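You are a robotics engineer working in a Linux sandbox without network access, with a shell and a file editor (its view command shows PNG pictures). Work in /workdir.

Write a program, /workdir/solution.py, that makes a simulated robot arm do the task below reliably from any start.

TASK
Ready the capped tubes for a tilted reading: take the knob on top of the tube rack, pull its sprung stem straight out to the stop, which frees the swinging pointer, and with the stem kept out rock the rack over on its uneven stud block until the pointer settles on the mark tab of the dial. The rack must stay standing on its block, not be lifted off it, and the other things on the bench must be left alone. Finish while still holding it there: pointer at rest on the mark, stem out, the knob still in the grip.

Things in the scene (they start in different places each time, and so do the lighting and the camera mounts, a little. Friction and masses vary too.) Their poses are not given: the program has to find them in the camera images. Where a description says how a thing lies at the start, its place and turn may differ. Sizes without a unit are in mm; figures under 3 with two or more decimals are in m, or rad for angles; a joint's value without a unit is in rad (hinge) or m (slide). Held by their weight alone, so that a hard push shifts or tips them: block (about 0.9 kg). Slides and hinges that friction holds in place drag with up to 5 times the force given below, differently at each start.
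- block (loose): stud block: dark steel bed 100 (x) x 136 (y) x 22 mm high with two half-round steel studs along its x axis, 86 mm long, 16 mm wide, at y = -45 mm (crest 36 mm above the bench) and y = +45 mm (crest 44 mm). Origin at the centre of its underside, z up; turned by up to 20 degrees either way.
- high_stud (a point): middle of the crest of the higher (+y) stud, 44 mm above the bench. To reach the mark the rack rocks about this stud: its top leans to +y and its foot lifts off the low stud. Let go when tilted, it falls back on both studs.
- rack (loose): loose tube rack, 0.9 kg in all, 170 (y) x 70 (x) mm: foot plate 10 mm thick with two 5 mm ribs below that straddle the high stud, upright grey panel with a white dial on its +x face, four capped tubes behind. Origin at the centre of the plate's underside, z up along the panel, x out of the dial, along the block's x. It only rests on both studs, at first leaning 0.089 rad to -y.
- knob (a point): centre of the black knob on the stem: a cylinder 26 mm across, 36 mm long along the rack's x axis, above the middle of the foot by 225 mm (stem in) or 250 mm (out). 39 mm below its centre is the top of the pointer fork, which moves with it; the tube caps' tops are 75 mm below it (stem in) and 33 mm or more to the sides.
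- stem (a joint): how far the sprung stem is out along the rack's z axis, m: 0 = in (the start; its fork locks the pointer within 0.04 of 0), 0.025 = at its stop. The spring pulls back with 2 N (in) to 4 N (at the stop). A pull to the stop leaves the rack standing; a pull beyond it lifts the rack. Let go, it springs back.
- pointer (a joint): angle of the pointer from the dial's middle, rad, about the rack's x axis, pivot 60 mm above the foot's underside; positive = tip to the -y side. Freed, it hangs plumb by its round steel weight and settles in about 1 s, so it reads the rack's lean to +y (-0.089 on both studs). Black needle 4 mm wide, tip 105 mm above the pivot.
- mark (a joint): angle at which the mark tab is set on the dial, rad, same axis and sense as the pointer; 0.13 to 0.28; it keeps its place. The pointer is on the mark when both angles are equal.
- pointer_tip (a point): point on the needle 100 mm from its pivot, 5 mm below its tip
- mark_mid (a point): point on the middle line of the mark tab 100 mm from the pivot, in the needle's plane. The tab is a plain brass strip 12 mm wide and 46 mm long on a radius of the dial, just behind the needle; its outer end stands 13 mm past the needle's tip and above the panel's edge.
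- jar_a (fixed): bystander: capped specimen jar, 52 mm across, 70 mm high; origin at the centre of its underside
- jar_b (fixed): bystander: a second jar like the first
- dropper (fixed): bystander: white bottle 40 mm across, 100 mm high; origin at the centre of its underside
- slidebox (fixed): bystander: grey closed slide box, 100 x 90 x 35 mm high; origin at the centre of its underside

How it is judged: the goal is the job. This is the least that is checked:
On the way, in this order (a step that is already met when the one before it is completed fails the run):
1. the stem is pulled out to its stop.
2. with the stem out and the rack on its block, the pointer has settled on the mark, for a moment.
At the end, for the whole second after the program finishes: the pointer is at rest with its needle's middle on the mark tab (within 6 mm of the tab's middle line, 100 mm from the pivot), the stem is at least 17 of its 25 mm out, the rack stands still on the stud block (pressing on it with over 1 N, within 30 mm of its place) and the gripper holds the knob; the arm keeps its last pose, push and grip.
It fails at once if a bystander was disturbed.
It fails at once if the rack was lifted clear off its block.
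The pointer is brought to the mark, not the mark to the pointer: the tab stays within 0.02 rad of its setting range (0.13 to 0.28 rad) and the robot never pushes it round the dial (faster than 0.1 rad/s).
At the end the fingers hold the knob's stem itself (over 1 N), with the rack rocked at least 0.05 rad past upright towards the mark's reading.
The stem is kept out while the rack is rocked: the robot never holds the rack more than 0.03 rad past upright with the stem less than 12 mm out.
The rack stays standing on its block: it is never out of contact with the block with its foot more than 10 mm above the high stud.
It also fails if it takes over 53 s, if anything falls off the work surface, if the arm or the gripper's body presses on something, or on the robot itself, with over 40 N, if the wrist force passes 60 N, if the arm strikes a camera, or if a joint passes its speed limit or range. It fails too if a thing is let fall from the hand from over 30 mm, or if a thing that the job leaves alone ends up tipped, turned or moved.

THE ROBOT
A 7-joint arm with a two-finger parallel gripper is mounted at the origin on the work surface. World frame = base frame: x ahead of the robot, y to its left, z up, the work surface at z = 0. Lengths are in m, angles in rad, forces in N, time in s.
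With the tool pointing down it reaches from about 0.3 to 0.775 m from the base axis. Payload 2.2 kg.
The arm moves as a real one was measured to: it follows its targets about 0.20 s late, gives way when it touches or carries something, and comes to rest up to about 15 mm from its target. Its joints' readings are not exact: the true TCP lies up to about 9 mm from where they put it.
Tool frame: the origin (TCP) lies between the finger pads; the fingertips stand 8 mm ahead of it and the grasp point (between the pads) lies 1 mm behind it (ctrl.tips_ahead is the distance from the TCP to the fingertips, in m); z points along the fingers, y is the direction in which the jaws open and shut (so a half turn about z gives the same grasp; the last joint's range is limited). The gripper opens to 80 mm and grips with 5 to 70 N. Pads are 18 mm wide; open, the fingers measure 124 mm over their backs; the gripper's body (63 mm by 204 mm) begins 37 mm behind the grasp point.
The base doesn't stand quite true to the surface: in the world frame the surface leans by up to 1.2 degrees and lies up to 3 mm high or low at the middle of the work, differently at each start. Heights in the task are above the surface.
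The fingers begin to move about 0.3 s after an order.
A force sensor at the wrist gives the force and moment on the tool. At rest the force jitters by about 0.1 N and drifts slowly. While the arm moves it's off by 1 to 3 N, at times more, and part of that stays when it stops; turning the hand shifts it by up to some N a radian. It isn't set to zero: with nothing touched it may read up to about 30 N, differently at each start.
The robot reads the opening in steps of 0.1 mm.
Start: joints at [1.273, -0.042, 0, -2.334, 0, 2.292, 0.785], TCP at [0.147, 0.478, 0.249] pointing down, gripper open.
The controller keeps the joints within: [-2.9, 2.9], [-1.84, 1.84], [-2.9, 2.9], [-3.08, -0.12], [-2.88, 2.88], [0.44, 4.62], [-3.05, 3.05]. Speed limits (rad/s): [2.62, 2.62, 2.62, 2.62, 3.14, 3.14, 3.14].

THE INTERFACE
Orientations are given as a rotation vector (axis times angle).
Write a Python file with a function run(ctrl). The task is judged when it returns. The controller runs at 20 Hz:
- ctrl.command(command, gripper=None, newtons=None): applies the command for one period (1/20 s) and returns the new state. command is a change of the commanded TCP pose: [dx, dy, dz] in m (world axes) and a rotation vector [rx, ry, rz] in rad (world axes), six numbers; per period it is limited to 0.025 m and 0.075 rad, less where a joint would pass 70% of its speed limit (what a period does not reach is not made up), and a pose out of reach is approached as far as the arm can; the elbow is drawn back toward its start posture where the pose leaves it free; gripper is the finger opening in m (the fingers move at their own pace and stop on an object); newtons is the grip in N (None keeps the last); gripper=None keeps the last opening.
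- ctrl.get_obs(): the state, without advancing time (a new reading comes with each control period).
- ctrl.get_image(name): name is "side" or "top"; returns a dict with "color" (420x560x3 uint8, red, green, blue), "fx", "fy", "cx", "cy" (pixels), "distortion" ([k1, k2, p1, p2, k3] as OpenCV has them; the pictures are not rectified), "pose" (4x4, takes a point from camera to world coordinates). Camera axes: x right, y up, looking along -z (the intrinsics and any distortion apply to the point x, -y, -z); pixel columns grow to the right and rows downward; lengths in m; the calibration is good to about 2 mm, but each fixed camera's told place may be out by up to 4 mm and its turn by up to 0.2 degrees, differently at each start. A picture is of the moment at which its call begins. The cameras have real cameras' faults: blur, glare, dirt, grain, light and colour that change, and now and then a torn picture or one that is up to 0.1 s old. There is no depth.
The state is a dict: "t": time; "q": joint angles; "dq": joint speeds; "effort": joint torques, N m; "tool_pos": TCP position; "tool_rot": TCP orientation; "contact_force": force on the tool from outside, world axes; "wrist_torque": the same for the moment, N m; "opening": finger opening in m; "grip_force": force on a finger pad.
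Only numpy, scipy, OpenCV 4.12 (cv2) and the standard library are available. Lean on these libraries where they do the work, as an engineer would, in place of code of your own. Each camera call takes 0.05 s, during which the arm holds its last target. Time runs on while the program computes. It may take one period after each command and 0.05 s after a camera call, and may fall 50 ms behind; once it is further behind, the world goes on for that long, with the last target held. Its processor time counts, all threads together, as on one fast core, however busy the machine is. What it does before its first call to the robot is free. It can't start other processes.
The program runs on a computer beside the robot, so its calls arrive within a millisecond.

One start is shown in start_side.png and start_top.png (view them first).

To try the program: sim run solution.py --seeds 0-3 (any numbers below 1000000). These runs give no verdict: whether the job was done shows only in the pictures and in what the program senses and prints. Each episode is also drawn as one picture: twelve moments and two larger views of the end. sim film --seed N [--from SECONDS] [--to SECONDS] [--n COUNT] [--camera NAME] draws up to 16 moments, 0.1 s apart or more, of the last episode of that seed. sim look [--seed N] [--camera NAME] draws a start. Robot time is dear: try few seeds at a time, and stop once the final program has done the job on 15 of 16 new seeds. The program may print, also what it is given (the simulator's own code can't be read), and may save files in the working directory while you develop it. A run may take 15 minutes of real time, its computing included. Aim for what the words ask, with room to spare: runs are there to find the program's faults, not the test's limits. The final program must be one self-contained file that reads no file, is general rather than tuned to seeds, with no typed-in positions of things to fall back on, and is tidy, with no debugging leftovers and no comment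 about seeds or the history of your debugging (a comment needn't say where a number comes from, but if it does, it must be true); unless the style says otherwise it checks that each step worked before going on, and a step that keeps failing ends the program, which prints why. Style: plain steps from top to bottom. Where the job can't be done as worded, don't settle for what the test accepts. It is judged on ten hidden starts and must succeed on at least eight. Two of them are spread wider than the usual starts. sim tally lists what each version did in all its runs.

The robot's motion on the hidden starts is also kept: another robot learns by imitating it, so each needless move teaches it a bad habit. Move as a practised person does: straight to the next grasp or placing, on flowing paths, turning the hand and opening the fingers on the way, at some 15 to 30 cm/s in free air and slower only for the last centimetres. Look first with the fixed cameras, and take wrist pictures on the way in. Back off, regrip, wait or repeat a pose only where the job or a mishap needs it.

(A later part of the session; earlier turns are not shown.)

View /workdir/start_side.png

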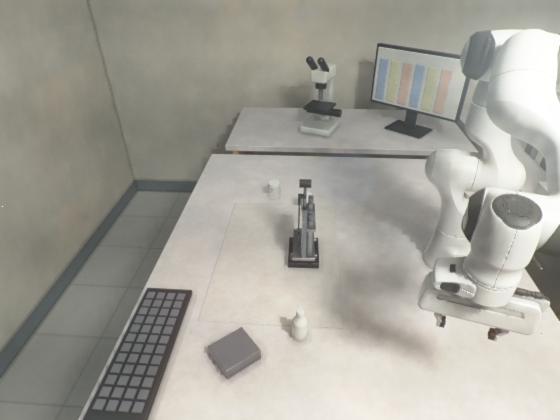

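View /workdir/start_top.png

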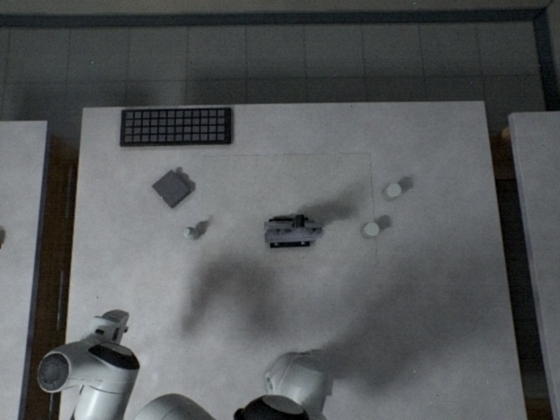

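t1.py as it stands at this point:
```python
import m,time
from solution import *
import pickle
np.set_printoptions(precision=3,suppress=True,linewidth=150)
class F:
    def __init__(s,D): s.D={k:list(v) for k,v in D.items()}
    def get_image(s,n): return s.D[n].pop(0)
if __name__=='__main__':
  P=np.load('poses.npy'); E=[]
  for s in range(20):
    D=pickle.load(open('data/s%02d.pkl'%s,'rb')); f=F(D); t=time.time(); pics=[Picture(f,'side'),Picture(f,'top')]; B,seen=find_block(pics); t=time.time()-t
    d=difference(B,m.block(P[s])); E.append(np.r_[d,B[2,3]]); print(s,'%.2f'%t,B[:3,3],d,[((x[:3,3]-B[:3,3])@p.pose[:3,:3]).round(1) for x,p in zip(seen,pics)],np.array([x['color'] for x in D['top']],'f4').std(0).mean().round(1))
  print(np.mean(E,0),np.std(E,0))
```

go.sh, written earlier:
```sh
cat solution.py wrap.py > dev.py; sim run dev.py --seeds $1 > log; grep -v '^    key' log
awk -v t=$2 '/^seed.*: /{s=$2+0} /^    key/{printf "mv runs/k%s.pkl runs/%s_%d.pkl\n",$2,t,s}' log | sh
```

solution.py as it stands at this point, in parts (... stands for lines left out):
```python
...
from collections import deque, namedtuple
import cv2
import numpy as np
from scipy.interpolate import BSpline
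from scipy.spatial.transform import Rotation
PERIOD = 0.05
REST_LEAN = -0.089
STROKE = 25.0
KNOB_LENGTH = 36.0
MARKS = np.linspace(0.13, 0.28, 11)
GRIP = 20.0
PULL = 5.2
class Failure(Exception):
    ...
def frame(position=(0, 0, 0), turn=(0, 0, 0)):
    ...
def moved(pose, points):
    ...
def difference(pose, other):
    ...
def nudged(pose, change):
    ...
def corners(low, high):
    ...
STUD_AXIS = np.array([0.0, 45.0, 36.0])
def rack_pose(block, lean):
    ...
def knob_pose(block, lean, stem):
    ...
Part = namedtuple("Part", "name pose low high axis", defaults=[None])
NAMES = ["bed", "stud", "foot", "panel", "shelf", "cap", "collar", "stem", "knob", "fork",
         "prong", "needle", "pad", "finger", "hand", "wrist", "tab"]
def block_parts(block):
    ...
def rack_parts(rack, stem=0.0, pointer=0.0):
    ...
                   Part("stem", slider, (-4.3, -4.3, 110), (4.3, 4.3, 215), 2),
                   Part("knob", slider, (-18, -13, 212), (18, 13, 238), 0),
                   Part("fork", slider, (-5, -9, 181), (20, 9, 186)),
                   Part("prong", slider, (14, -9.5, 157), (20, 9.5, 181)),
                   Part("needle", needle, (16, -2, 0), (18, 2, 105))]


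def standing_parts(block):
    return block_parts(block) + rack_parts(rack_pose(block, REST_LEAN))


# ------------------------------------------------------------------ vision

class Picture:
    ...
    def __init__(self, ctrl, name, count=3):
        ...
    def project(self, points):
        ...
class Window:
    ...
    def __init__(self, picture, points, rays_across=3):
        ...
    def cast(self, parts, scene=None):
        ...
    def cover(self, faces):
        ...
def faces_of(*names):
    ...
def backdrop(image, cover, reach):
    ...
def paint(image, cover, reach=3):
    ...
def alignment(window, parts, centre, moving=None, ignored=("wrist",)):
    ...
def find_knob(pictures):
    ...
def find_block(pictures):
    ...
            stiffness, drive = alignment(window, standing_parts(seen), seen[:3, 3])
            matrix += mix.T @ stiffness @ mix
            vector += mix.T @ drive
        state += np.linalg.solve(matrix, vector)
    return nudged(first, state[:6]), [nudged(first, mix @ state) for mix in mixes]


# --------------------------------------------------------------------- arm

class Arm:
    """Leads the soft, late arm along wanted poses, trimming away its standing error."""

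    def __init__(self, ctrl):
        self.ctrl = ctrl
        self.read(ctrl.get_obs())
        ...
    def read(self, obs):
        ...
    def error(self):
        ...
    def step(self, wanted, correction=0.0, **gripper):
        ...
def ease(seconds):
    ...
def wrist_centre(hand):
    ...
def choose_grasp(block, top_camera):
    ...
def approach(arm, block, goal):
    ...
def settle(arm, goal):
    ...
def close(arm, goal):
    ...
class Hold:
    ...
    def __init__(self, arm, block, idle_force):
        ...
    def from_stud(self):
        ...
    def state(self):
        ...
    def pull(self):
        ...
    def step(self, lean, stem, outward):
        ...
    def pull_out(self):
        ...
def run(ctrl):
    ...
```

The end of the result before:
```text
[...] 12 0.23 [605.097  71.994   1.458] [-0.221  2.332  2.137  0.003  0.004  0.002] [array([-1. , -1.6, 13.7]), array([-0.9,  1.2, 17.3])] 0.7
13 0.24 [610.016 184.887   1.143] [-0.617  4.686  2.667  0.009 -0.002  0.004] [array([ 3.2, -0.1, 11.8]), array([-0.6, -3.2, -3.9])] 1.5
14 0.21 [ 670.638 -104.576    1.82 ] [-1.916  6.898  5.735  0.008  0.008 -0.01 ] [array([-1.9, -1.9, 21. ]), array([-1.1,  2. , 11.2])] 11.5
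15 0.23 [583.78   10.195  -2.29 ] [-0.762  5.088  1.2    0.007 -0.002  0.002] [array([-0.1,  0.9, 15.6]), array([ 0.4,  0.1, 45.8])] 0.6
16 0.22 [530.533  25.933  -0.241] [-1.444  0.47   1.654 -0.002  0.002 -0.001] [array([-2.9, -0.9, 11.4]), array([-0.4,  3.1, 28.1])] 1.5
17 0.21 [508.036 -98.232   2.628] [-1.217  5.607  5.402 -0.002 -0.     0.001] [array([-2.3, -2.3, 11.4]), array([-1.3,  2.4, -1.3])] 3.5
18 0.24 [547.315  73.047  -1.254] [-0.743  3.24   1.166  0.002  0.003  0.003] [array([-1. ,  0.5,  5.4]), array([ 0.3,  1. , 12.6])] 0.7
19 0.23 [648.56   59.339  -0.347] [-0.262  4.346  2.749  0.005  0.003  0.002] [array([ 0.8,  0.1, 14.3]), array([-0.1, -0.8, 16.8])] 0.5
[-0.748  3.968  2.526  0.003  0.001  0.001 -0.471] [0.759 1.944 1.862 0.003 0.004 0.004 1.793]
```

```bash
cd /workdir; cat > l2.py <<'E'
from t1 import *
import sys
np.set_printoptions(precision=1,suppress=True,linewidth=200,floatmode='fixed',sign=' ')
def loadrun(f):
    ev=pickle.load(open('runs/%s.pkl'%f,'rb')); groups=[]; last=None
    for e in ev:
        if e[0]=='img':
            if last!=e[1]: groups.append([])
            groups[-1].append(e); last=e[1]
        else: last=None
    pics=[]
    for g in groups:
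        p=Picture(F({g[0][1]:[e[2] for e in g]}),g[0][1],len(g)); p.name=g[0][1]; p.obs=g[-1][3]; p.hand=frame(p.obs['tool_pos']*1e3,p.obs['tool_rot']); p.raw=[e[2]['color'] for e in g]; pics.append(p)
    return ev,pics
if __name__=='__main__':
  for f in sys.argv[2:]:
    ev,pics=loadrun(f); B,seen=find_block(pics[:2]); K=knob_pose(B,REST_LEAN,0); C=[e for e in ev if e[0]=='cmd']
    f0=np.mean([e[3]['contact_force'] for e in C if e[1]=='close'][:8],0); cmd=pics[0].hand[:3,3].copy(); prev=cmd.copy(); RB=B[:3,:3]; G=choose_grasp(B,pics[1].pose[:3,3]); print(f)
    for i,e in enumerate(C):
        cmd=cmd+e[2][:3]*1e3; o=e[3]; P=o['tool_pos']*1e3; v=np.linalg.norm(P-prev)*20; prev=P
        y,z=(moved(np.linalg.inv(B),P-G[:3,3]+K[:3,3])-STUD_AXIS)[1:]; out=np.sqrt(y*y+z*z-45.2**2); lean=np.arctan2(y,z)+np.arctan2(45.2,out)
        if i%int(sys.argv[1])==0 and np.linalg.norm(P-K[:3,3])<150: print('%-8s %5.2f v%3.0f'%(e[1],o['t'],v),'cmd',(cmd-G[:3,3])@RB,'pos',(P-G[:3,3])@RB,'rot',(difference(frame(P,o['tool_rot']),G)[3:]@RB*1e3).astype(int),'F',(o['contact_force']-f0)@rack_pose(B,lean)[:3,:3],'%.1f %.0f l %.3f s %.1f'%(o['opening']*1e3,o['grip_force'],lean,out-233))
E
sh go.sh 2,5,1 a; python3 l2.py 3 a_2 a_5 a_1
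```

```text
seed 2: stopped at 10.42 s: the program stopped with an error, or used up its computing time (10.42 s, 0.22 s of it while the program computed)
  peaks (forces smoothed over 0.04 s; joint_speed as a share of its limit): {'wrist_N': 4.67, 'joint_speed': 0.19}
  printed:
    Traceback (most recent call last):
      File "/workdir/dev.py", line 457, in run
        try: _run(L)
             ~~~~^^^
      File "/workdir/dev.py", line 434, in run
        hold.pull_out()
        ~~~~~~~~~~~~~^^
      File "/workdir/dev.py", line 420, in pull_out
        raise Failure("the stem does not come out to its stop")
    program.Failure: the stem does not come out to its stop
seed 5: ran (13.92 s, 0.23 s of it while the program computed)
  peaks (forces smoothed over 0.04 s; joint_speed as a share of its limit): {'wrist_N': 5.67, 'joint_speed': 0.29}
  printed:
    (np.float64(0.20535055015924036), np.float64(24.68176062923888)) 5.672974880208479
seed 1: stopped at 10.07 s: the program stopped with an error, or used up its computing time (10.07 s, 0.22 s of it while the program computed)
  peaks (forces smoothed over 0.04 s; joint_speed as a share of its limit): {'wrist_N': 4.68, 'joint_speed': 0.22}
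  printed:
    Traceback (most recent call last):
      File "/workdir/dev.py", line 457, in run
        try: _run(L)
             ~~~~^^^
      File "/workdir/dev.py", line 434, in run
        hold.pull_out()
        ~~~~~~~~~~~~~^^
      File "/workdir/dev.py", line 420, in pull_out
        raise Failure("the stem does not come out to its stop")
    program.Failure: the stem does not come out to its stop
seed 1 drawn, picture: /workdir/pics/film_25_1.png
seed 2 drawn, picture: /workdir/pics/film_25_2.png
seed 5 drawn, picture: /workdir/pics/film_25_5.png
3 run
a_2
approach  3.12 v269 cmd [-5.2 51.3 47.4] pos [-39.3  89.4  66.6] rot [ 83  -9 -20] F [ 0.2  0.3  0.4] 80.5 0 l 0.234 s 59.2
approach  3.27 v241 cmd [-0.3 34.2 30.2] pos [-19.5  59.9  53.6] rot [ 50  -8 -18] F [-0.1 -1.3 -0.9] 80.5 0 l 0.140 s 45.1
approach  3.42 v168 cmd [  2.1  24.2  19.5] pos [-8.3 39.3 36.5] rot [ 20   0 -17] F [-0.2 -0.7 -0.2] 80.5 0 l 0.071 s 29.0
approach  3.57 v105 cmd [  3.5  16.4  12.6] pos [-1.8 28.1 23.1] rot [  5   6 -14] F [-0.2  0.4 -0.3] 80.5 0 l 0.030 s 16.9
approach  3.72 v 67 cmd [ 3.5  9.9  7.9] pos [  1.5  20.7  14.8] rot [-2  8 -9] F [-0.2 -0.9 -0.1] 80.5 0 l 0.001 s 9.8
approach  3.87 v 50 cmd [ 2.9  4.7  4.4] pos [  2.6  14.3   9.7] rot [-5  7 -5] F [-0.3 -0.3  0.4] 80.5 0 l -0.026 s 6.1
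settle    4.02 v 40 cmd [ 2.1  1.4  2.4] pos [ 2.4  8.7  6.3] rot [-4  4 -3] F [-0.1 -0.2 -0.9] 80.5 0 l -0.050 s 3.9
settle    4.17 v 27 cmd [ 1.3 -0.8  1.0] pos [ 1.7  4.7  3.9] rot [-3  3 -1] F [-1.4 -0.6 -0.2] 80.5 0 l -0.068 s 2.5
settle    4.32 v 16 cmd [ 0.7 -2.3 -0.3] pos [ 1.0  2.5  2.2] rot [-2  1  0] F [-0.1 -0.0  0.0] 80.5 0 l -0.078 s 1.4
close     4.57 v 31 cmd [ 0.4 -3.1 -0.9] pos [ 0.1  0.4  0.3] rot [-1  0  1] F [-0.0  0.2 -0.0] 80.5 0 l -0.087 s 0.2
close     4.72 v  2 cmd [ 0.4 -3.1 -1.0] pos [-0.0 -0.1  0.0] rot [-1  0  2] F [ 0.1 -0.2  0.2] 80.5 0 l -0.089 s 0.1
close     4.87 v  2 cmd [ 0.4 -3.1 -1.1] pos [-0.0 -0.2  0.2] rot [-3 -1  3] F [-0.0 -0.0 -0.1] 78.3 0 l -0.090 s 0.2
close     5.02 v  3 cmd [ 0.4 -3.0 -1.2] pos [ 0.0 -0.6  0.4] rot [-5 -2  4] F [-0.3  0.0 -0.4] 64.8 0 l -0.091 s 0.6
close     5.17 v  3 cmd [ 0.4 -2.9 -1.2] pos [ 0.1 -1.0  0.7] rot [-7 -3  5] F [-0.2 -0.4 -0.4] 49.8 0 l -0.093 s 1.0
close     5.32 v 11 cmd [ 0.4 -2.9 -1.2] pos [ 0.8 -1.1  1.1] rot [-7 -6  6] F [ 1.9 -0.2 -2.0] 36.2 20 l -0.093 s 1.4
pull_out  5.57 v  1 cmd [ 0.4 -3.2  2.4] pos [ 1.0 -1.4  1.0] rot [-10  -6   8] F [ 0.4 -0.1 -1.0] 36.0 20 l -0.094 s 1.4
pull_out  5.72 v  2 cmd [ 0.3 -3.7  9.1] pos [ 1.0 -1.5  1.2] rot [-12  -5  10] F [ 0.6 -0.3 -2.6] 36.0 20 l -0.095 s 1.6
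pull_out  5.87 v  6 cmd [ 0.3 -4.2 15.8] pos [ 1.0 -2.1  1.5] rot [-14  -3  13] F [ 0.2 -0.8 -2.7] 36.0 20 l -0.098 s 2.1
pull_out  6.02 v 15 cmd [ 0.2 -4.5 22.6] pos [ 1.1 -2.9  2.7] rot [-15  -2  17] F [-0.5 -0.1 -3.4] 36.0 20 l -0.100 s 3.5
pull_out  6.17 v 29 cmd [ 0.1 -4.7 29.3] pos [ 1.0 -3.5  6.3] rot [-12  -4  19] F [-0.6 -0.3 -3.5] 36.0 20 l -0.101 s 7.1
pull_out  6.32 v 42 cmd [ 0.1 -4.8 35.9] pos [ 0.8 -4.1 12.1] rot [-10  -5  18] F [-0.5 -0.8 -4.1] 36.0 20 l -0.101 s 13.0
pull_out  6.47 v 37 cmd [ 0.1 -4.7 36.2] pos [ 0.6 -4.6 18.2] rot [-9 -5 17] F [-0.7 -0.5 -4.0] 36.0 20 l -0.101 s 19.1
pull_out  6.62 v  8 cmd [ 0.2 -4.4 36.1] pos [ 0.3 -4.9 20.7] rot [-8 -6 15] F [-0.7 -1.6 -4.7] 36.0 20 l -0.101 s 21.6
pull_out  6.77 v  1 cmd [ 0.3 -4.1 36.1] pos [ 0.1 -4.9 20.8] rot [-7 -6 13] F [-0.2 -1.1 -4.9] 36.0 20 l -0.101 s 21.8
pull_out  6.92 v  1 cmd [ 0.5 -3.7 36.1] pos [-0.1 -4.9 20.9] rot [-7 -6 10] F [-0.3 -1.4 -4.5] 36.0 20 l -0.101 s 21.8
pull_out  7.07 v  1 cmd [ 0.8 -3.3 36.1] pos [-0.2 -4.9 21.0] rot [-7 -6  9] F [-0.4 -1.7 -4.6] 36.0 20 l -0.101 s 21.9
pull_out  7.22 v  1 cmd [ 1.0 -3.0 36.1] pos [-0.4 -4.8 21.0] rot [-8 -6  7] F [-0.6 -1.5 -4.6] 36.0 20 l -0.100 s 21.9
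pull_out  7.37 v  2 cmd [ 1.3 -2.7 36.1] pos [-0.4 -4.6 21.1] rot [-8 -6  6] F [-0.8 -1.6 -4.5] 36.0 20 l -0.099 s 21.9
pull_out  7.52 v  2 cmd [ 1.6 -2.4 36.1] pos [-0.4 -4.3 21.2] rot [-8 -6  6] F [-0.6 -1.6 -4.8] 36.0 20 l -0.098 s 22.0
pull_out  7.67 v  2 cmd [ 1.9 -2.3 36.1] pos [-0.4 -4.1 21.4] rot [-8 -6  6] F [-0.7 -1.6 -4.6] 36.0 20 l -0.098 s 22.1
pull_out  7.82 v  1 cmd [ 2.2 -2.1 36.1] pos [-0.4 -4.0 21.6] rot [-8 -6  6] F [-0.7 -1.7 -4.6] 36.0 20 l -0.097 s 22.2
pull_out  7.97 v  1 cmd [ 2.5 -2.0 36.1] pos [-0.3 -3.9 21.7] rot [-8 -6  6] F [-0.6 -1.8 -4.6] 36.0 20 l -0.097 s 22.4
pull_out  8.12 v  1 cmd [ 2.7 -1.9 36.1] pos [-0.3 -3.8 21.9] rot [-8 -5  6] F [-0.7 -1.6 -4.6] 36.0 20 l -0.096 s 22.5
pull_out  8.27 v  1 cmd [ 3.0 -1.8 36.1] pos [-0.2 -3.8 22.1] rot [-8 -5  6] F [-0.8 -1.7 -4.7] 36.0 20 l -0.096 s 22.6
pull_out  8.42 v  1 cmd [ 3.2 -1.7 36.1] pos [-0.2 -3.7 22.2] rot [-8 -5  5] F [-0.6 -1.8 -4.7] 36.0 20 l -0.096 s 22.8
pull_out  8.57 v  1 cmd [ 3.5 -1.7 36.1] pos [-0.1 -3.7 22.3] rot [-9 -5  5] F [-0.4 -1.8 -4.8] 36.0 20 l -0.096 s 22.9
pull_out  8.72 v  1 cmd [ 3.7 -1.6 36.1] pos [-0.1 -3.7 22.4] rot [-9 -5  5] F [-0.5 -1.9 -4.9] 36.0 20 l -0.096 s 23.0
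pull_out  8.87 v  1 cmd [ 3.9 -1.6 36.1] pos [-0.1 -3.7 22.6] rot [-9 -4  5] F [-0.5 -1.8 -4.6] 36.0 20 l -0.096 s 23.1
pull_out  9.02 v  1 cmd [ 4.1 -1.6 36.1] pos [-0.0 -3.7 22.7] rot [-9 -4  5] F [-0.5 -1.9 -4.8] 36.0 20 l -0.095 s 23.2
pull_out  9.17 v  1 cmd [ 4.3 -1.5 36.1] pos [ 0.0 -3.7 22.8] rot [-9 -4  5] F [-0.5 -1.9 -4.8] 36.0 20 l -0.095 s 23.3
pull_out  9.32 v  1 cmd [ 4.5 -1.5 36.1] pos [ 0.0 -3.7 22.8] rot [-9 -4  5] F [-0.6 -2.0 -4.8] 36.0 20 l -0.095 s 23.4
pull_out  9.47 v  1 cmd [ 4.7 -1.5 36.1] pos [ 0.1 -3.7 22.9] rot [-9 -4  5] F [-0.5 -1.8 -4.8] 36.0 20 l -0.095 s 23.5
pull_out  9.62 v  1 cmd [ 4.9 -1.4 36.1] pos [ 0.1 -3.7 23.0] rot [-9 -4  5] F [-0.6 -2.0 -4.9] 36.0 20 l -0.095 s 23.5
pull_out  9.77 v  1 cmd [ 5.0 -1.4 36.1] pos [ 0.1 -3.7 23.1] rot [-9 -4  5] F [-0.4 -1.8 -4.8] 36.0 20 l -0.095 s 23.6
pull_out  9.92 v  1 cmd [ 5.2 -1.4 36.1] pos [ 0.1 -3.7 23.1] rot [-9 -3  5] F [-0.6 -2.1 -4.8] 36.0 20 l -0.095 s 23.7
pull_out 10.07 v  0 cmd [ 5.3 -1.4 36.1] pos [ 0.2 -3.7 23.2] rot [-9 -3  5] F [-0.6 -2.1 -4.7] 36.0 20 l -0.095 s 23.7
pull_out 10.22 v  0 cmd [ 5.5 -1.3 36.1] pos [ 0.2 -3.7 23.3] rot [-9 -3  5] F [-0.6 -1.9 -4.8] 36.0 20 l -0.095 s 23.8
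pull_out 10.37 v  0 cmd [ 5.6 -1.3 36.1] pos [ 0.2 -3.7 23.3] rot [-9 -3  4] F [-0.6 -1.9 -4.8] 36.0 20 l -0.095 s 23.9
a_5
approach  2.83 v282 cmd [-25.3  66.2  62.6] pos [-79.5  79.1  73.9] rot [ 34 -25 -37] F [ 0.8 -0.9  0.8] 80.5 0 l 0.194 s 65.9
approach  2.98 v269 cmd [-7.0 46.3 42.3] pos [-43.3  60.6  68.0] rot [ 16 -24 -26] F [ 2.4 -1.1  1.6] 80.5 0 l 0.136 s 59.6
approach  3.12 v233 cmd [-4.0 34.8 25.9] pos [-18.3  40.9  49.5] rot [ -3 -11 -17] F [ 1.9 -2.5  0.9] 80.5 0 l 0.074 s 42.0
approach  3.27 v151 cmd [-1.8 28.3 17.2] pos [-9.8 27.7 27.5] rot [-18  11 -12] F [-0.5 -0.2  1.0] 80.5 0 l 0.028 s 21.4
approach  3.42 v 60 cmd [  0.4  22.7  12.7] pos [-5.8 23.6 15.7] rot [-18  18  -7] F [-0.7 -0.6 -0.9] 80.5 0 l 0.012 s 10.2
approach  3.58 v 32 cmd [  1.7  16.7   9.4] pos [-2.2 21.2 12.8] rot [-10  14  -4] F [ 0.5 -0.1 -0.1] 80.5 0 l 0.003 s 7.7
approach  3.73 v 43 cmd [  2.0  10.9   5.8] pos [  1.5  17.1  11.4] rot [-2  8 -2] F [ 0.8  0.6  0.2] 80.5 0 l -0.014 s 7.1
settle    3.88 v 50 cmd [ 1.1  6.4  3.3] pos [  3.9  11.7   7.1] rot [ 3  6 -2] F [ 0.4  0.0 -0.5] 80.5 0 l -0.037 s 4.0
settle    4.03 v 41 cmd [-0.6  2.9  1.7] pos [ 4.8  7.5  1.9] rot [ 8  6 -4] F [ 1.1 -0.3  0.4] 80.5 0 l -0.056 s -0.2
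settle    4.17 v 28 cmd [-2.5  0.3  1.6] pos [ 4.6  5.1 -2.3] rot [11  6 -5] F [ 0.2 -0.5  0.3] 80.5 0 l -0.068 s -3.7
settle    4.33 v 15 cmd [-4.1 -1.5  2.8] pos [ 3.2  3.8 -4.0] rot [15  7 -5] F [ 0.3 -0.1  0.3] 80.5 0 l -0.074 s -5.0
settle    4.47 v 20 cmd [-5.1 -2.8  4.3] pos [ 1.4  2.2 -2.8] rot [13  6 -2] F [-0.0  0.8  0.1] 80.5 0 l -0.081 s -3.4
close     4.72 v 50 cmd [-5.5 -3.5  5.1] pos [-0.9  0.3  0.6] rot [ 7  3  5] F [ 0.4 -0.2  0.3] 80.5 0 l -0.088 s 0.5
close     4.88 v  5 cmd [-5.0 -3.5  4.7] pos [-1.6 -0.2  1.3] rot [ 5  3  8] F [-0.2 -0.2  0.1] 80.5 0 l -0.089 s 1.3
close     5.03 v  3 cmd [-4.4 -3.4  4.2] pos [-1.6 -0.5  1.1] rot [  3   3  11] F [ 0.0  0.3  0.0] 78.3 0 l -0.091 s 1.2
close     5.17 v  3 cmd [-3.8 -3.2  3.9] pos [-1.6 -0.8  0.8] rot [  2   3  13] F [ 0.3  0.1  0.4] 64.8 0 l -0.092 s 1.0
close     5.33 v  3 cmd [-3.6 -3.1  3.8] pos [-1.4 -1.0  0.6] rot [  2   3  14] F [ 1.4  0.3  0.8] 49.8 1 l -0.093 s 0.8
close     5.47 v 10 cmd [-3.6 -3.1  3.8] pos [ 0.2 -1.1  1.3] rot [ 3 -3 14] F [ 2.2  0.0 -1.5] 36.0 20 l -0.093 s 1.6
pull_out  5.72 v  1 cmd [-3.6 -3.4  7.4] pos [ 0.3 -1.3  1.2] rot [ 3 -3 14] F [ 1.5 -0.1  0.5] 36.0 20 l -0.094 s 1.5
pull_out  5.88 v  1 cmd [-3.6 -3.9 14.1] pos [ 0.3 -1.2  1.3] rot [ 4 -3 15] F [ 1.0 -0.8 -1.7] 36.0 20 l -0.094 s 1.7
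pull_out  6.03 v  8 cmd [-3.6 -4.5 20.8] pos [ 0.4 -1.3  1.9] rot [ 5 -3 15] F [ 0.5 -0.6 -3.1] 36.0 20 l -0.094 s 2.3
pull_out  6.17 v 29 cmd [-3.7 -5.1 27.5] pos [ 0.3 -1.6  5.2] rot [ 6 -5 15] F [ 0.6 -0.9 -3.2] 36.0 20 l -0.094 s 5.5
pull_out  6.33 v 42 cmd [-3.6 -5.6 34.3] pos [-0.5 -2.1 10.9] rot [ 7 -6 15] F [-0.3 -0.3 -3.5] 36.0 20 l -0.094 s 11.3
pull_out  6.47 v 41 cmd [-3.4 -6.1 36.4] pos [-1.4 -2.8 17.1] rot [ 8 -8 15] F [ 0.9 -0.6 -4.2] 36.0 20 l -0.094 s 17.5
pull_out  6.62 v 16 cmd [-3.0 -6.2 36.4] pos [-2.2 -3.7 20.8] rot [ 8 -7 15] F [ 0.9 -0.2 -4.0] 36.0 20 l -0.096 s 21.3
pull_out  6.78 v  3 cmd [-2.4 -6.1 36.4] pos [-2.5 -4.3 20.9] rot [ 7 -5 15] F [ 0.6 -0.8 -3.9] 36.0 20 l -0.098 s 21.7
pull_out  6.92 v  1 cmd [-1.8 -5.9 36.4] pos [-2.6 -4.4 20.9] rot [ 6 -4 16] F [ 0.8 -0.7 -4.4] 36.0 20 l -0.099 s 21.7
pull_out  7.08 v  3 cmd [-1.1 -5.7 36.4] pos [-2.6 -4.6 21.2] rot [ 6 -3 16] F [ 0.5 -0.8 -4.4] 36.0 20 l -0.099 s 22.0
pull_out  7.22 v  4 cmd [-0.5 -5.4 36.4] pos [-2.5 -4.6 21.7] rot [ 6 -3 17] F [ 0.8 -1.0 -4.3] 36.0 20 l -0.099 s 22.5
pull_out  7.38 v  3 cmd [ 0.2 -5.1 36.4] pos [-2.4 -4.6 22.2] rot [ 5 -3 17] F [ 0.8 -1.0 -4.3] 36.0 20 l -0.099 s 23.0
pull_out  7.53 v  3 cmd [ 0.8 -4.9 36.3] pos [-2.3 -4.6 22.6] rot [ 5 -2 16] F [ 0.4 -1.0 -4.3] 36.0 20 l -0.099 s 23.4
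pull_out  7.67 v  3 cmd [ 1.4 -4.6 36.3] pos [-2.3 -4.6 23.0] rot [ 4 -2 16] F [ 0.5 -1.0 -4.6] 36.0 20 l -0.099 s 23.8
pull_out  7.83 v  3 cmd [ 2.0 -4.4 36.3] pos [-2.2 -4.6 23.4] rot [ 4 -2 15] F [ 0.4 -1.0 -4.7] 36.0 20 l -0.099 s 24.2
pull_out  7.97 v  2 cmd [ 2.5 -4.2 36.3] pos [-2.2 -4.6 23.8] rot [ 4 -2 15] F [ 0.5 -0.9 -4.5] 36.0 20 l -0.099 s 24.5
pull_out  8.12 v  2 cmd [ 3.1 -3.9 36.3] pos [-2.1 -4.6 24.1] rot [ 4 -2 15] F [ 0.5 -1.0 -4.8] 36.0 20 l -0.099 s 24.9
run       8.38 v  4 cmd [ 3.6 -3.5 36.5] pos [-1.9 -4.6 24.5] rot [ 3 -1 15] F [ 0.3 -1.2 -4.8] 36.0 20 l -0.098 s 25.2
run       8.53 v  2 cmd [ 4.1 -0.8 37.4] pos [-1.8 -4.5 24.6] rot [ 2 -1 15] F [ 0.3 -1.2 -4.8] 36.0 20 l -0.098 s 25.3
run       8.68 v 14 cmd [  4.6   4.3  38.9] pos [-1.6 -3.5 25.3] rot [-3  0 14] F [ 0.8 -1.1 -4.7] 36.0 20 l -0.094 s 25.8
run       8.82 v 27 cmd [  5.0  11.2  40.7] pos [-1.3 -0.4 26.9] rot [-16   0  13] F [ 0.4 -0.9 -4.2] 36.0 20 l -0.081 s 26.5
run       8.97 v 43 cmd [  5.3  19.6  42.5] pos [-1.1  4.8 28.7] rot [-37   2  13] F [ 0.5 -1.7 -4.8] 36.0 20 l -0.061 s 27.0
run       9.12 v 61 cmd [  5.6  28.9  44.2] pos [-1.2 13.0 30.6] rot [-65   2  14] F [-0.2  0.0 -4.2] 36.0 20 l -0.029 s 27.1
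run       9.28 v 70 cmd [  6.0  38.4  45.6] pos [-2.2 23.0 31.7] rot [-97   5  15] F [ 0.2 -1.1 -5.1] 36.0 20 l 0.009 s 26.3
run       9.43 v 69 cmd [  6.7  47.3  46.6] pos [-2.6 33.5 32.9] rot [-131    6   16] F [-0.5  0.2 -5.7] 36.0 20 l 0.050 s 26.0
run       9.57 v 56 cmd [  7.4  55.4  47.2] pos [-2.4 42.6 33.9] rot [-165    7   16] F [-0.2 -0.7 -5.2] 36.0 20 l 0.085 s 26.0
run       9.72 v 49 cmd [  7.9  62.4  47.5] pos [-1.7 50.2 34.4] rot [-198    8   15] F [ 1.2  0.3 -4.9] 36.0 20 l 0.114 s 26.0
run       9.88 v 45 cmd [  8.3  68.1  47.7] pos [-1.0 57.2 34.8] rot [-229    9   15] F [-0.7 -0.0 -4.8] 36.0 20 l 0.140 s 26.1
run      10.03 v 38 cmd [  8.6  71.7  47.9] pos [-0.4 63.3 34.9] rot [-253    9   14] F [-1.2 -0.2 -4.0] 36.0 20 l 0.163 s 26.1
run      10.18 v 26 cmd [  8.7  72.8  48.1] pos [  0.2  67.8  34.8] rot [-271    9   14] F [-1.2  0.0 -4.0] 36.0 20 l 0.181 s 25.9
run      10.32 v 12 cmd [  8.6  73.4  48.4] pos [  1.1  70.0  34.5] rot [-279    7   13] F [-0.8  0.1 -4.3] 36.0 20 l 0.189 s 25.7
run      10.47 v  7 cmd [  8.3  73.9  48.5] pos [  2.3  70.4  34.5] rot [-282    4   12] F [-0.8  0.2 -4.6] 36.0 20 l 0.191 s 25.7
run      10.62 v  2 cmd [  7.8  74.3  48.7] pos [  2.7  70.6  34.6] rot [-284    2   12] F [-0.8  0.4 -5.0] 36.0 20 l 0.191 s 25.8
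run      10.78 v  5 cmd [  7.2  74.7  48.8] pos [  2.5  71.2  34.9] rot [-287    1   13] F [-0.6 -0.1 -4.8] 36.0 20 l 0.193 s 26.1
run      10.93 v  5 cmd [  6.6  75.0  48.9] pos [  2.2  71.8  35.2] rot [-288    0   14] F [-1.3 -0.1 -5.1] 36.0 20 l 0.196 s 26.4
run      11.07 v  2 cmd [  6.2  75.1  48.9] pos [  2.0  72.3  35.2] rot [-290   -1   15] F [-0.5  0.2 -4.9] 36.0 20 l 0.197 s 26.5
run      11.22 v  1 cmd [  5.8  75.1  49.0] pos [  1.9  72.4  35.3] rot [-292   -2   15] F [-0.5 -0.0 -5.4] 36.0 20 l 0.198 s 26.5
run      11.68 v  4 cmd [  5.5  75.1  48.9] pos [  1.8  72.7  35.3] rot [-294   -3   15] F [-0.6  0.2 -5.4] 36.0 20 l 0.199 s 26.5
run      11.82 v  1 cmd [  5.5  75.1  48.9] pos [  1.9  72.6  35.3] rot [-294   -3   15] F [-0.8  0.2 -5.4] 36.0 20 l 0.198 s 26.6
run      11.97 v  1 cmd [  5.5  75.1  48.9] pos [  1.9  72.4  35.3] rot [-295   -3   15] F [-0.6  0.4 -5.4] 36.0 20 l 0.198 s 26.6
run      12.12 v  0 cmd [  5.5  75.1  48.9] pos [  1.9  72.4  35.3] rot [-296   -4   15] F [-0.6  0.3 -5.5] 36.0 20 l 0.198 s 26.6
run      12.28 v  0 cmd [  5.5  75.1  48.9] pos [  1.9  72.4  35.4] rot [-297   -4   15] F [-0.6  0.3 -5.5] 36.0 20 l 0.198 s 26.6
run      12.43 v  1 cmd [  5.5  75.1  48.9] pos [  2.0  72.4  35.4] rot [-298   -5   15] F [-0.7  0.4 -5.6] 36.0 20 l 0.198 s 26.6
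run      12.57 v  1 cmd [  5.5  75.1  48.9] pos [  2.0  72.3  35.4] rot [-299   -5   15] F [-0.9  0.3 -5.7] 35.9 20 l 0.197 s 26.6
a_1
approach  2.67 v270 cmd [-6.1 72.2 59.8] pos [-29.2 121.6  69.4] rot [ 100  -34 -131] F [ 0.1 -0.7  2.7] 80.5 0 l 0.336 s 66.3
approach  2.82 v261 cmd [  0.2  44.9  40.9] pos [-18.1  83.9  63.7] rot [ 70 -28 -89] F [-0.9 -1.5  2.4] 80.5 0 l 0.217 s 55.9
approach  2.97 v214 cmd [  2.8  31.0  25.9] pos [-9.3 53.4 49.0] rot [ 38 -17 -52] F [-1.1 -0.7  0.3] 80.5 0 l 0.119 s 40.7
approach  3.12 v147 cmd [  4.3  21.6  16.4] pos [-3.2 36.0 32.0] rot [ 17  -3 -31] F [ 0.8 -1.2  0.0] 80.5 0 l 0.060 s 24.9
approach  3.27 v 96 cmd [  4.8  14.0  10.3] pos [  0.3  26.1  18.9] rot [  8   4 -21] F [ 0.3  0.1 -0.9] 80.5 0 l 0.022 s 13.0
approach  3.42 v 63 cmd [ 4.5  7.8  6.4] pos [  2.5  18.3  11.7] rot [  1   7 -13] F [ 1.0 -0.1  0.6] 80.5 0 l -0.009 s 7.2
approach  3.57 v 47 cmd [ 3.6  3.2  3.5] pos [  3.5  11.6   8.1] rot [-1  6 -7] F [-0.4 -0.0 -1.0] 80.5 0 l -0.038 s 5.0
settle    3.72 v 35 cmd [ 2.3  0.7  2.0] pos [ 3.3  6.3  5.4] rot [-3  4 -4] F [ 0.1 -0.1 -0.2] 80.5 0 l -0.061 s 3.7
settle    3.87 v 21 cmd [ 1.2 -0.9  0.6] pos [ 2.3  3.1  3.5] rot [-2  2 -1] F [-0.2  0.1 -0.5] 80.5 0 l -0.074 s 2.6
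settle    4.02 v 14 cmd [ 0.4 -1.9 -0.6] pos [ 1.3  1.6  2.1] rot [-1  1  0] F [-0.2  0.2 -0.1] 80.5 0 l -0.082 s 1.6
close     4.27 v  6 cmd [ 0.1 -2.3 -1.1] pos [ 0.1  0.2  0.4] rot [ 0  0  1] F [ 0.1 -0.1  0.1] 80.5 0 l -0.088 s 0.3
close     4.42 v  1 cmd [ 0.1 -2.4 -1.2] pos [-0.1  0.1  0.1] rot [-1  0  1] F [-0.0  0.0  0.1] 80.5 0 l -0.088 s 0.1
close     4.57 v  1 cmd [ 0.1 -2.4 -1.3] pos [-0.1  0.1  0.2] rot [-2  0  2] F [ 0.0  0.1 -0.1] 74.4 0 l -0.089 s 0.2
close     4.72 v  2 cmd [ 0.2 -2.4 -1.4] pos [-0.2 -0.2  0.3] rot [-3  0  2] F [-0.1  0.1 -0.1] 59.8 0 l -0.090 s 0.4
close     4.87 v 10 cmd [ 0.2 -2.4 -1.4] pos [ 0.3 -0.3  0.6] rot [-4 -2  3] F [ 1.8 -0.3  1.4] 44.8 1 l -0.090 s 0.7
pull_out  5.12 v  4 cmd [ 0.2 -2.5 -0.8] pos [ 1.4 -0.4  1.0] rot [-4 -7  5] F [ 1.6 -0.4  0.7] 36.0 20 l -0.090 s 1.1
pull_out  5.27 v  1 cmd [ 0.1 -2.9  4.4] pos [ 1.5 -0.4  1.1] rot [-5 -7  5] F [ 1.5 -0.2 -0.9] 36.0 20 l -0.090 s 1.2
pull_out  5.42 v  2 cmd [ 0.1 -3.5 11.2] pos [ 1.4 -0.5  1.2] rot [-6 -6  7] F [ 1.4 -0.3 -2.6] 36.0 20 l -0.091 s 1.4
pull_out  5.57 v  4 cmd [ 0.0 -4.1 17.9] pos [ 1.3 -1.0  1.4] rot [-7 -4 11] F [ 1.7  0.1 -2.3] 36.0 20 l -0.093 s 1.7
pull_out  5.72 v 19 cmd [ 0.0 -4.5 24.6] pos [ 1.6 -1.7  3.1] rot [-9 -4 16] F [-0.2  0.6 -3.5] 35.9 20 l -0.095 s 3.6
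pull_out  5.87 v 36 cmd [-0.0 -4.7 31.4] pos [ 1.3 -2.8  7.6] rot [-11  -4  20] F [ 0.3  0.1 -3.4] 35.9 20 l -0.098 s 8.2
pull_out  6.02 v 43 cmd [-0.0 -4.8 36.1] pos [ 1.1 -3.5 13.8] rot [-11  -4  18] F [ 0.2  0.5 -4.0] 35.9 20 l -0.098 s 14.5
pull_out  6.17 v 28 cmd [ 0.0 -4.7 36.1] pos [ 0.8 -4.0 19.3] rot [-10  -5  16] F [ 0.0 -0.5 -3.9] 35.9 20 l -0.098 s 20.0
pull_out  6.32 v  2 cmd [ 0.2 -4.4 36.1] pos [ 0.4 -4.2 20.6] rot [-8 -5 13] F [-0.3 -0.3 -4.3] 35.9 20 l -0.098 s 21.3
pull_out  6.47 v  1 cmd [ 0.4 -4.0 36.1] pos [ 0.3 -4.2 20.6] rot [-7 -6 10] F [-0.1 -0.4 -4.1] 35.9 20 l -0.098 s 21.3
pull_out  6.62 v  1 cmd [ 0.6 -3.6 36.1] pos [ 0.1 -4.2 20.6] rot [-7 -6  8] F [ 0.0 -0.7 -4.1] 35.9 20 l -0.098 s 21.3
pull_out  6.77 v  1 cmd [ 0.9 -3.3 36.1] pos [ 0.0 -4.1 20.6] rot [-6 -6  7] F [ 0.0 -1.0 -3.9] 35.9 20 l -0.098 s 21.3
pull_out  6.92 v  1 cmd [ 1.2 -2.9 36.1] pos [-0.0 -4.1 20.6] rot [-5 -6  6] F [-0.0 -0.9 -4.3] 35.9 20 l -0.098 s 21.3
pull_out  7.07 v  1 cmd [ 1.5 -2.6 36.1] pos [-0.1 -4.0 20.6] rot [-5 -6  5] F [ 0.3 -1.3 -4.3] 35.9 20 l -0.098 s 21.3
pull_out  7.22 v  1 cmd [ 1.8 -2.3 36.1] pos [-0.1 -3.9 20.7] rot [-5 -6  4] F [ 0.2 -1.2 -4.2] 35.9 20 l -0.097 s 21.3
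pull_out  7.37 v  1 cmd [ 2.2 -2.0 36.1] pos [-0.0 -3.8 20.8] rot [-5 -6  4] F [-0.2 -1.4 -4.0] 35.9 20 l -0.097 s 21.4
pull_out  7.52 v  2 cmd [ 2.5 -1.7 36.1] pos [ 0.1 -3.6 20.9] rot [-4 -6  4] F [-0.3 -1.4 -4.0] 35.9 20 l -0.096 s 21.4
pull_out  7.67 v  1 cmd [ 2.7 -1.5 36.1] pos [ 0.1 -3.4 20.9] rot [-4 -6  4] F [-0.2 -1.8 -4.2] 35.9 20 l -0.095 s 21.4
pull_out  7.82 v  1 cmd [ 3.0 -1.4 36.1] pos [ 0.2 -3.2 21.0] rot [-4 -5  5] F [-0.2 -1.5 -3.8] 35.9 20 l -0.094 s 21.5
pull_out  7.97 v  1 cmd [ 3.3 -1.2 36.1] pos [ 0.3 -3.1 21.1] rot [-4 -5  5] F [ 0.1 -1.7 -4.0] 35.9 20 l -0.094 s 21.5
pull_out  8.12 v  1 cmd [ 3.5 -1.1 36.1] pos [ 0.3 -3.0 21.1] rot [-4 -5  5] F [-0.2 -1.7 -3.8] 35.9 20 l -0.094 s 21.5
pull_out  8.27 v  1 cmd [ 3.7 -1.1 36.1] pos [ 0.3 -3.0 21.2] rot [-4 -5  5] F [-0.3 -1.7 -4.1] 35.9 20 l -0.093 s 21.6
pull_out  8.42 v  1 cmd [ 3.9 -1.0 36.1] pos [ 0.4 -2.9 21.3] rot [-4 -5  5] F [-0.2 -1.7 -3.8] 35.9 20 l -0.093 s 21.6
pull_out  8.57 v  1 cmd [ 4.2 -0.9 36.1] pos [ 0.4 -2.9 21.3] rot [-4 -5  4] F [-0.4 -1.7 -4.0] 35.9 20 l -0.093 s 21.7
pull_out  8.72 v  1 cmd [ 4.4 -0.9 36.1] pos [ 0.4 -2.8 21.4] rot [-4 -5  4] F [-0.4 -1.7 -4.1] 35.9 20 l -0.093 s 21.7
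pull_out  8.87 v  0 cmd [ 4.6 -0.9 36.1] pos [ 0.5 -2.8 21.4] rot [-4 -5  4] F [-0.5 -1.7 -3.8] 35.9 20 l -0.092 s 21.8
pull_out  9.02 v  0 cmd [ 4.7 -0.9 36.1] pos [ 0.5 -2.8 21.5] rot [-4 -5  4] F [-0.4 -1.7 -4.1] 35.9 20 l -0.092 s 21.8
pull_out  9.17 v  0 cmd [ 4.9 -0.8 36.1] pos [ 0.5 -2.8 21.5] rot [-4 -5  4] F [-0.6 -1.8 -4.0] 35.9 20 l -0.092 s 21.8
pull_out  9.32 v  0 cmd [ 5.1 -0.8 36.1] pos [ 0.5 -2.8 21.6] rot [-4 -5  4] F [-0.5 -1.6 -4.1] 35.9 20 l -0.092 s 21.9
pull_out  9.47 v  0 cmd [ 5.3 -0.8 36.1] pos [ 0.6 -2.7 21.6] rot [-4 -5  4] F [-0.4 -1.7 -4.0] 35.9 20 l -0.092 s 21.9
pull_out  9.62 v  0 cmd [ 5.4 -0.8 36.1] pos [ 0.6 -2.7 21.7] rot [-4 -5  4] F [-0.4 -1.6 -3.9] 35.9 20 l -0.092 s 22.0
pull_out  9.77 v  0 cmd [ 5.6 -0.8 36.1] pos [ 0.6 -2.7 21.7] rot [-4 -5  4] F [-0.4 -1.7 -3.8] 35.9 20 l -0.092 s 22.0
pull_out  9.92 v  0 cmd [ 5.8 -0.8 36.1] pos [ 0.6 -2.7 21.7] rot [-4 -5  4] F [-0.7 -1.8 -4.0] 35.9 20 l -0.092 s 22.0
pull_out 10.07 v  0 cmd [ 5.9 -0.8 36.1] pos [ 0.6 -2.7 21.8] rot [-4 -5  4] F [-0.5 -1.6 -4.1] 35.9 20 l -0.092 s 22.1
```

```bash
cd /workdir; cat > l3.py <<'E'
from l2 import *
rows=[]
for f in sys.argv[1:]:
    ev,pics=loadrun(f); B,seen=find_block(pics[:2]); K=knob_pose(seen[0],REST_LEAN,0); r=[]
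    for p in [pics[0],pics[2],pics[3]]:
        u,v=p.project(K[:3,3]).astype(int); cr=p.color[v-24:v+20,u-30:u+30]; t=cv2.resize((cr/np.percentile(cr.reshape(-1,3),90,axis=0)*230).clip(0,255).astype('u1'),None,fx=10,fy=10,interpolation=cv2.INTER_CUBIC)
        w=p.obs['opening']*500
        if p is not pics[0]:
          for sg in(-1,1):
            q=(p.project(moved(p.hand,[(-9,sg*w,-10),(9,sg*w,-10),(9,sg*w,8),(-9,sg*w,8)]))-(u-30,v-24)+.5)*10; cv2.polylines(t,[q.astype('i4')],True,(255,0,0),1)
        r.append(t)
    rows.append(np.hstack(r))
cv2.imwrite('a.png',np.vstack(rows)[...,::-1])
E
python3 l3.py a_1 a_2 a_5
```

View /workdir/a.png

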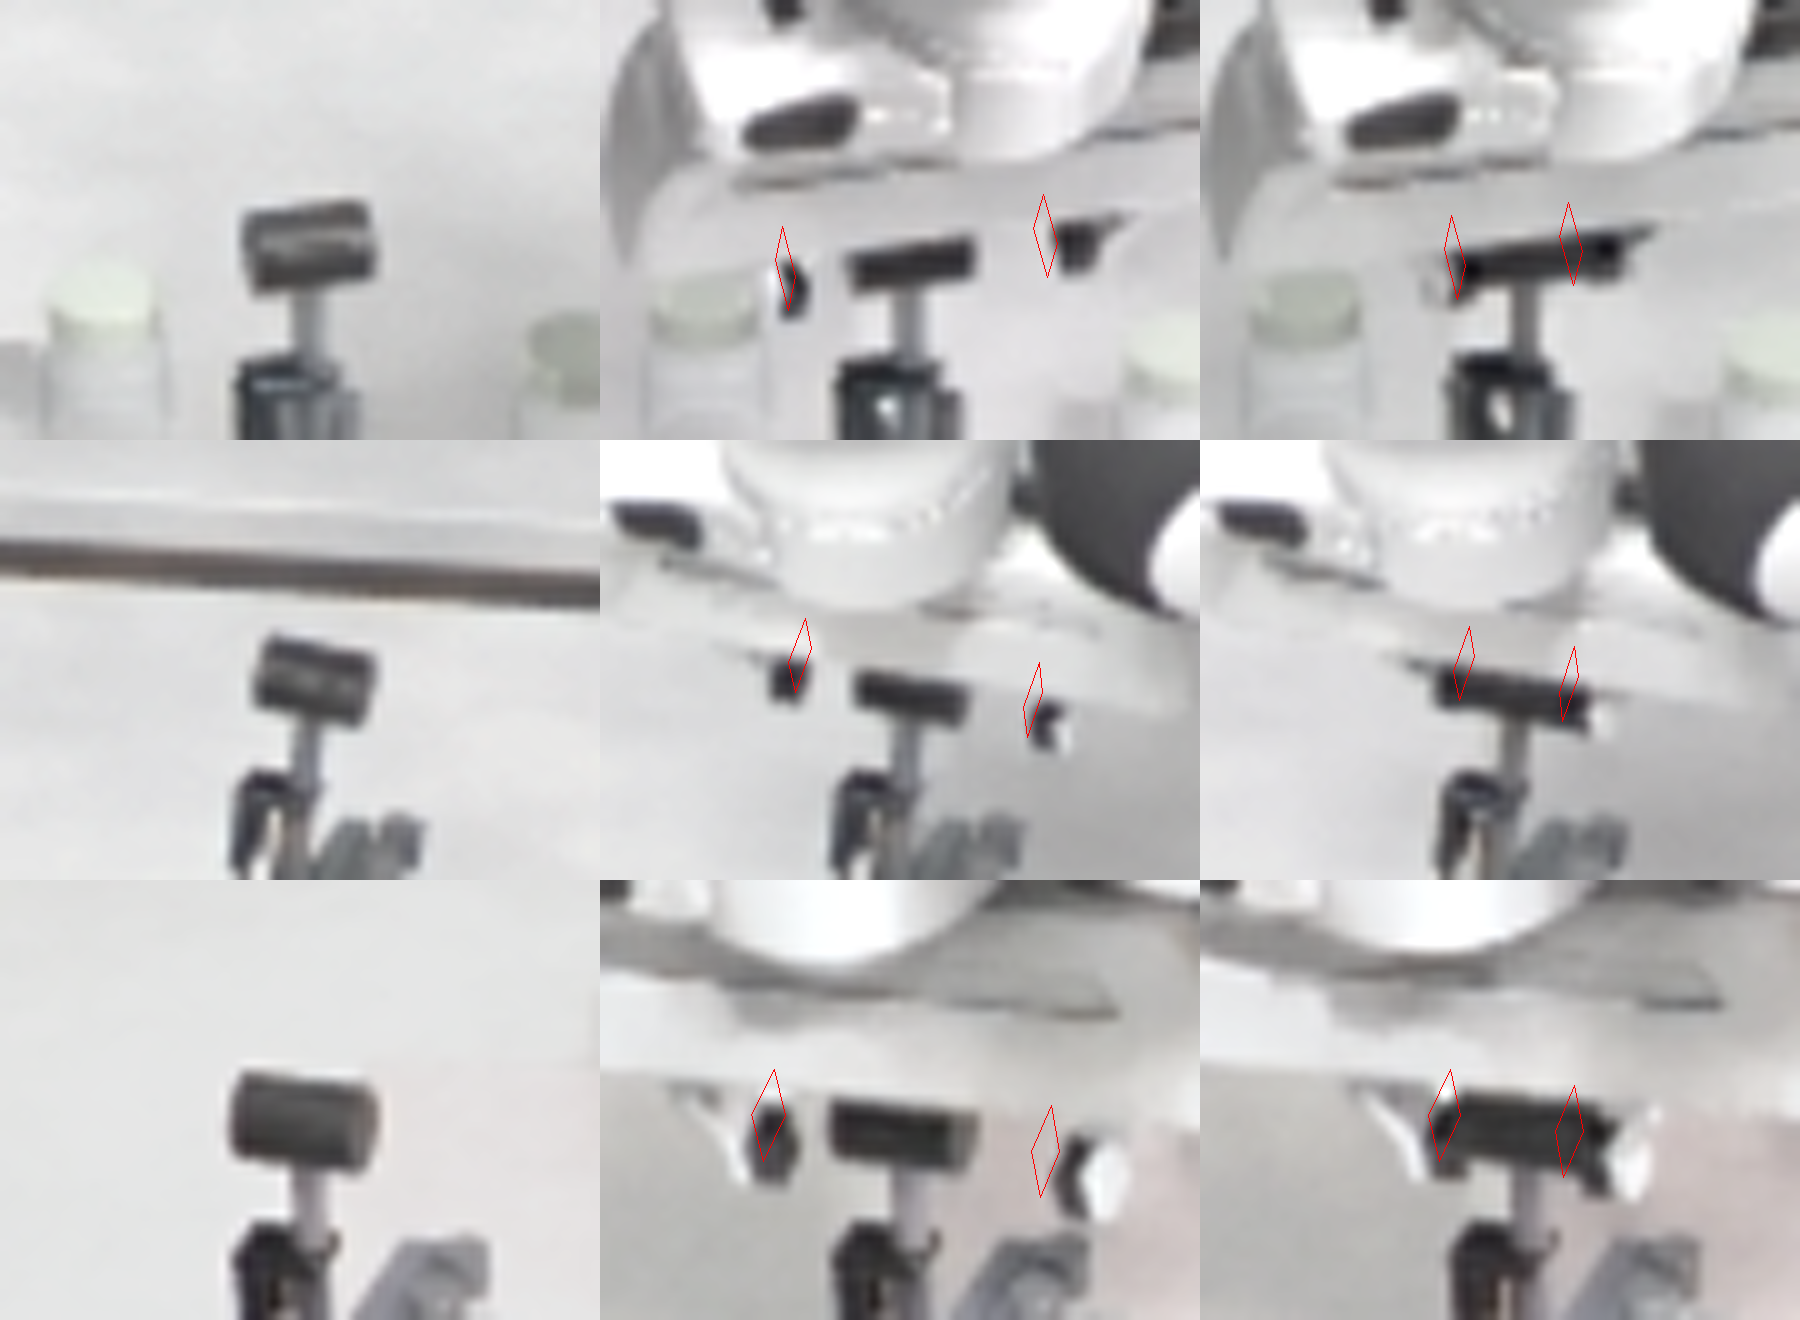

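```bash
cd /workdir; python3 - <<'E'
s=open('solution.py').read()
s=s.replace('''def standing_parts(block):''','''def gripper_parts(hand, opening):
    parts = [Part("hand", hand, (-22, -100, -50), (22, 100, -38)),
             Part("hand", hand, (-31, -102, -104), (31, 102, -50))]
    for side in (hand, hand @ frame(turn=(0, 0, np.pi))):
        finger = side @ frame((0, opening / 2, 0))
        parts += [Part("pad", finger, (-9, 0, -10), (9, 5, 8)),
                  Part("finger", finger, (-7, 5, -38), (7, 12, 6))]
    return parts


def standing_parts(block):''')
s=s.replace('''# --------------------------------------------------------------------- arm
''','''def find_fingers(picture, hand, opening):
    """How far the dark finger pads appear from where the joints put them, across the view."""
    window = Window(picture, moved(hand, corners((-25, -70, -25), (25, 70, 25))))
    cover = window.cover(window.cast(gripper_parts(hand, opening))[0])
    pads = cover[..., faces_of("pad")].sum(axis=2)
    fine, reach = 4, 24
    pads, grey = (cv2.resize(image, None, fx=fine, fy=fine, interpolation=cv2.INTER_CUBIC)
                  for image in (pads, window.grey))
    around = cv2.dilate(np.uint8(pads > 0.25), np.ones((13, 13), np.uint8))
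    inner = np.s_[reach:-reach, reach:-reach]
    match = cv2.matchTemplate(grey, -pads[inner], cv2.TM_CCOEFF_NORMED, mask=around[inner])
    _, score, _, spot = cv2.minMaxLoc(np.nan_to_num(match, posinf=0))
    depth = (hand[:3, 3] - picture.pose[:3, 3]) @ picture.pose[:3, 2]
    return picture.pose[:3, :2] @ (np.subtract(spot, reach) / fine * depth / picture.matrix[0, 0]), score


# --------------------------------------------------------------------- arm
''')
open('solution.py','w').write(s)
E
cat > l4.py <<'E'
from l2 import *
rows=[]
for f in sys.argv[1:]:
    ev,pics=loadrun(f); B,seen=find_block(pics[:2]); K=knob_pose(seen[0],REST_LEAN,0); r=[]; p=pics[2]; op=p.obs['opening']*1e3
    t=time.time(); d,sc=find_fingers(p,p.hand,op); print(f,d,'%.2f %.3f'%(sc,time.time()-t),seen[0][:3,3]-B[:3,3])
    H=nudged(p.hand,np.r_[d,0,0,0]); w=Window(p,moved(H,corners((-25,-70,-25),(25,70,25))))
    C=w.cover(w.cast(gripper_parts(H,op)+standing_parts(seen[0]))[0]); t=np.hstack([w.color,paint(w.color,C)])
    rows.append(cv2.resize((t/np.percentile(t,90)*230).clip(0,255).astype('u1'),(900,330),interpolation=cv2.INTER_CUBIC))
if len(rows)%2: rows.append(rows[-1]*0)
cv2.imwrite('a.png',np.vstack([np.hstack(rows[i:i+2]) for i in range(0,len(rows),2)])[...,::-1])
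E
python3 l4.py a_1 a_2 a_5
```

View /workdir/a.png

```text
a_1 [-5.1 -1.3  1.2] 0.82 0.010 [  2.9 -12.7  -7.5]
a_2 [-1.8  1.3 -2.0] 0.81 0.008 [ 0.5 -6.3 -7.3]
a_5 [-5.7  3.5 -5.7] 0.79 0.009 [ 0.9 -5.7 -5.3]
```

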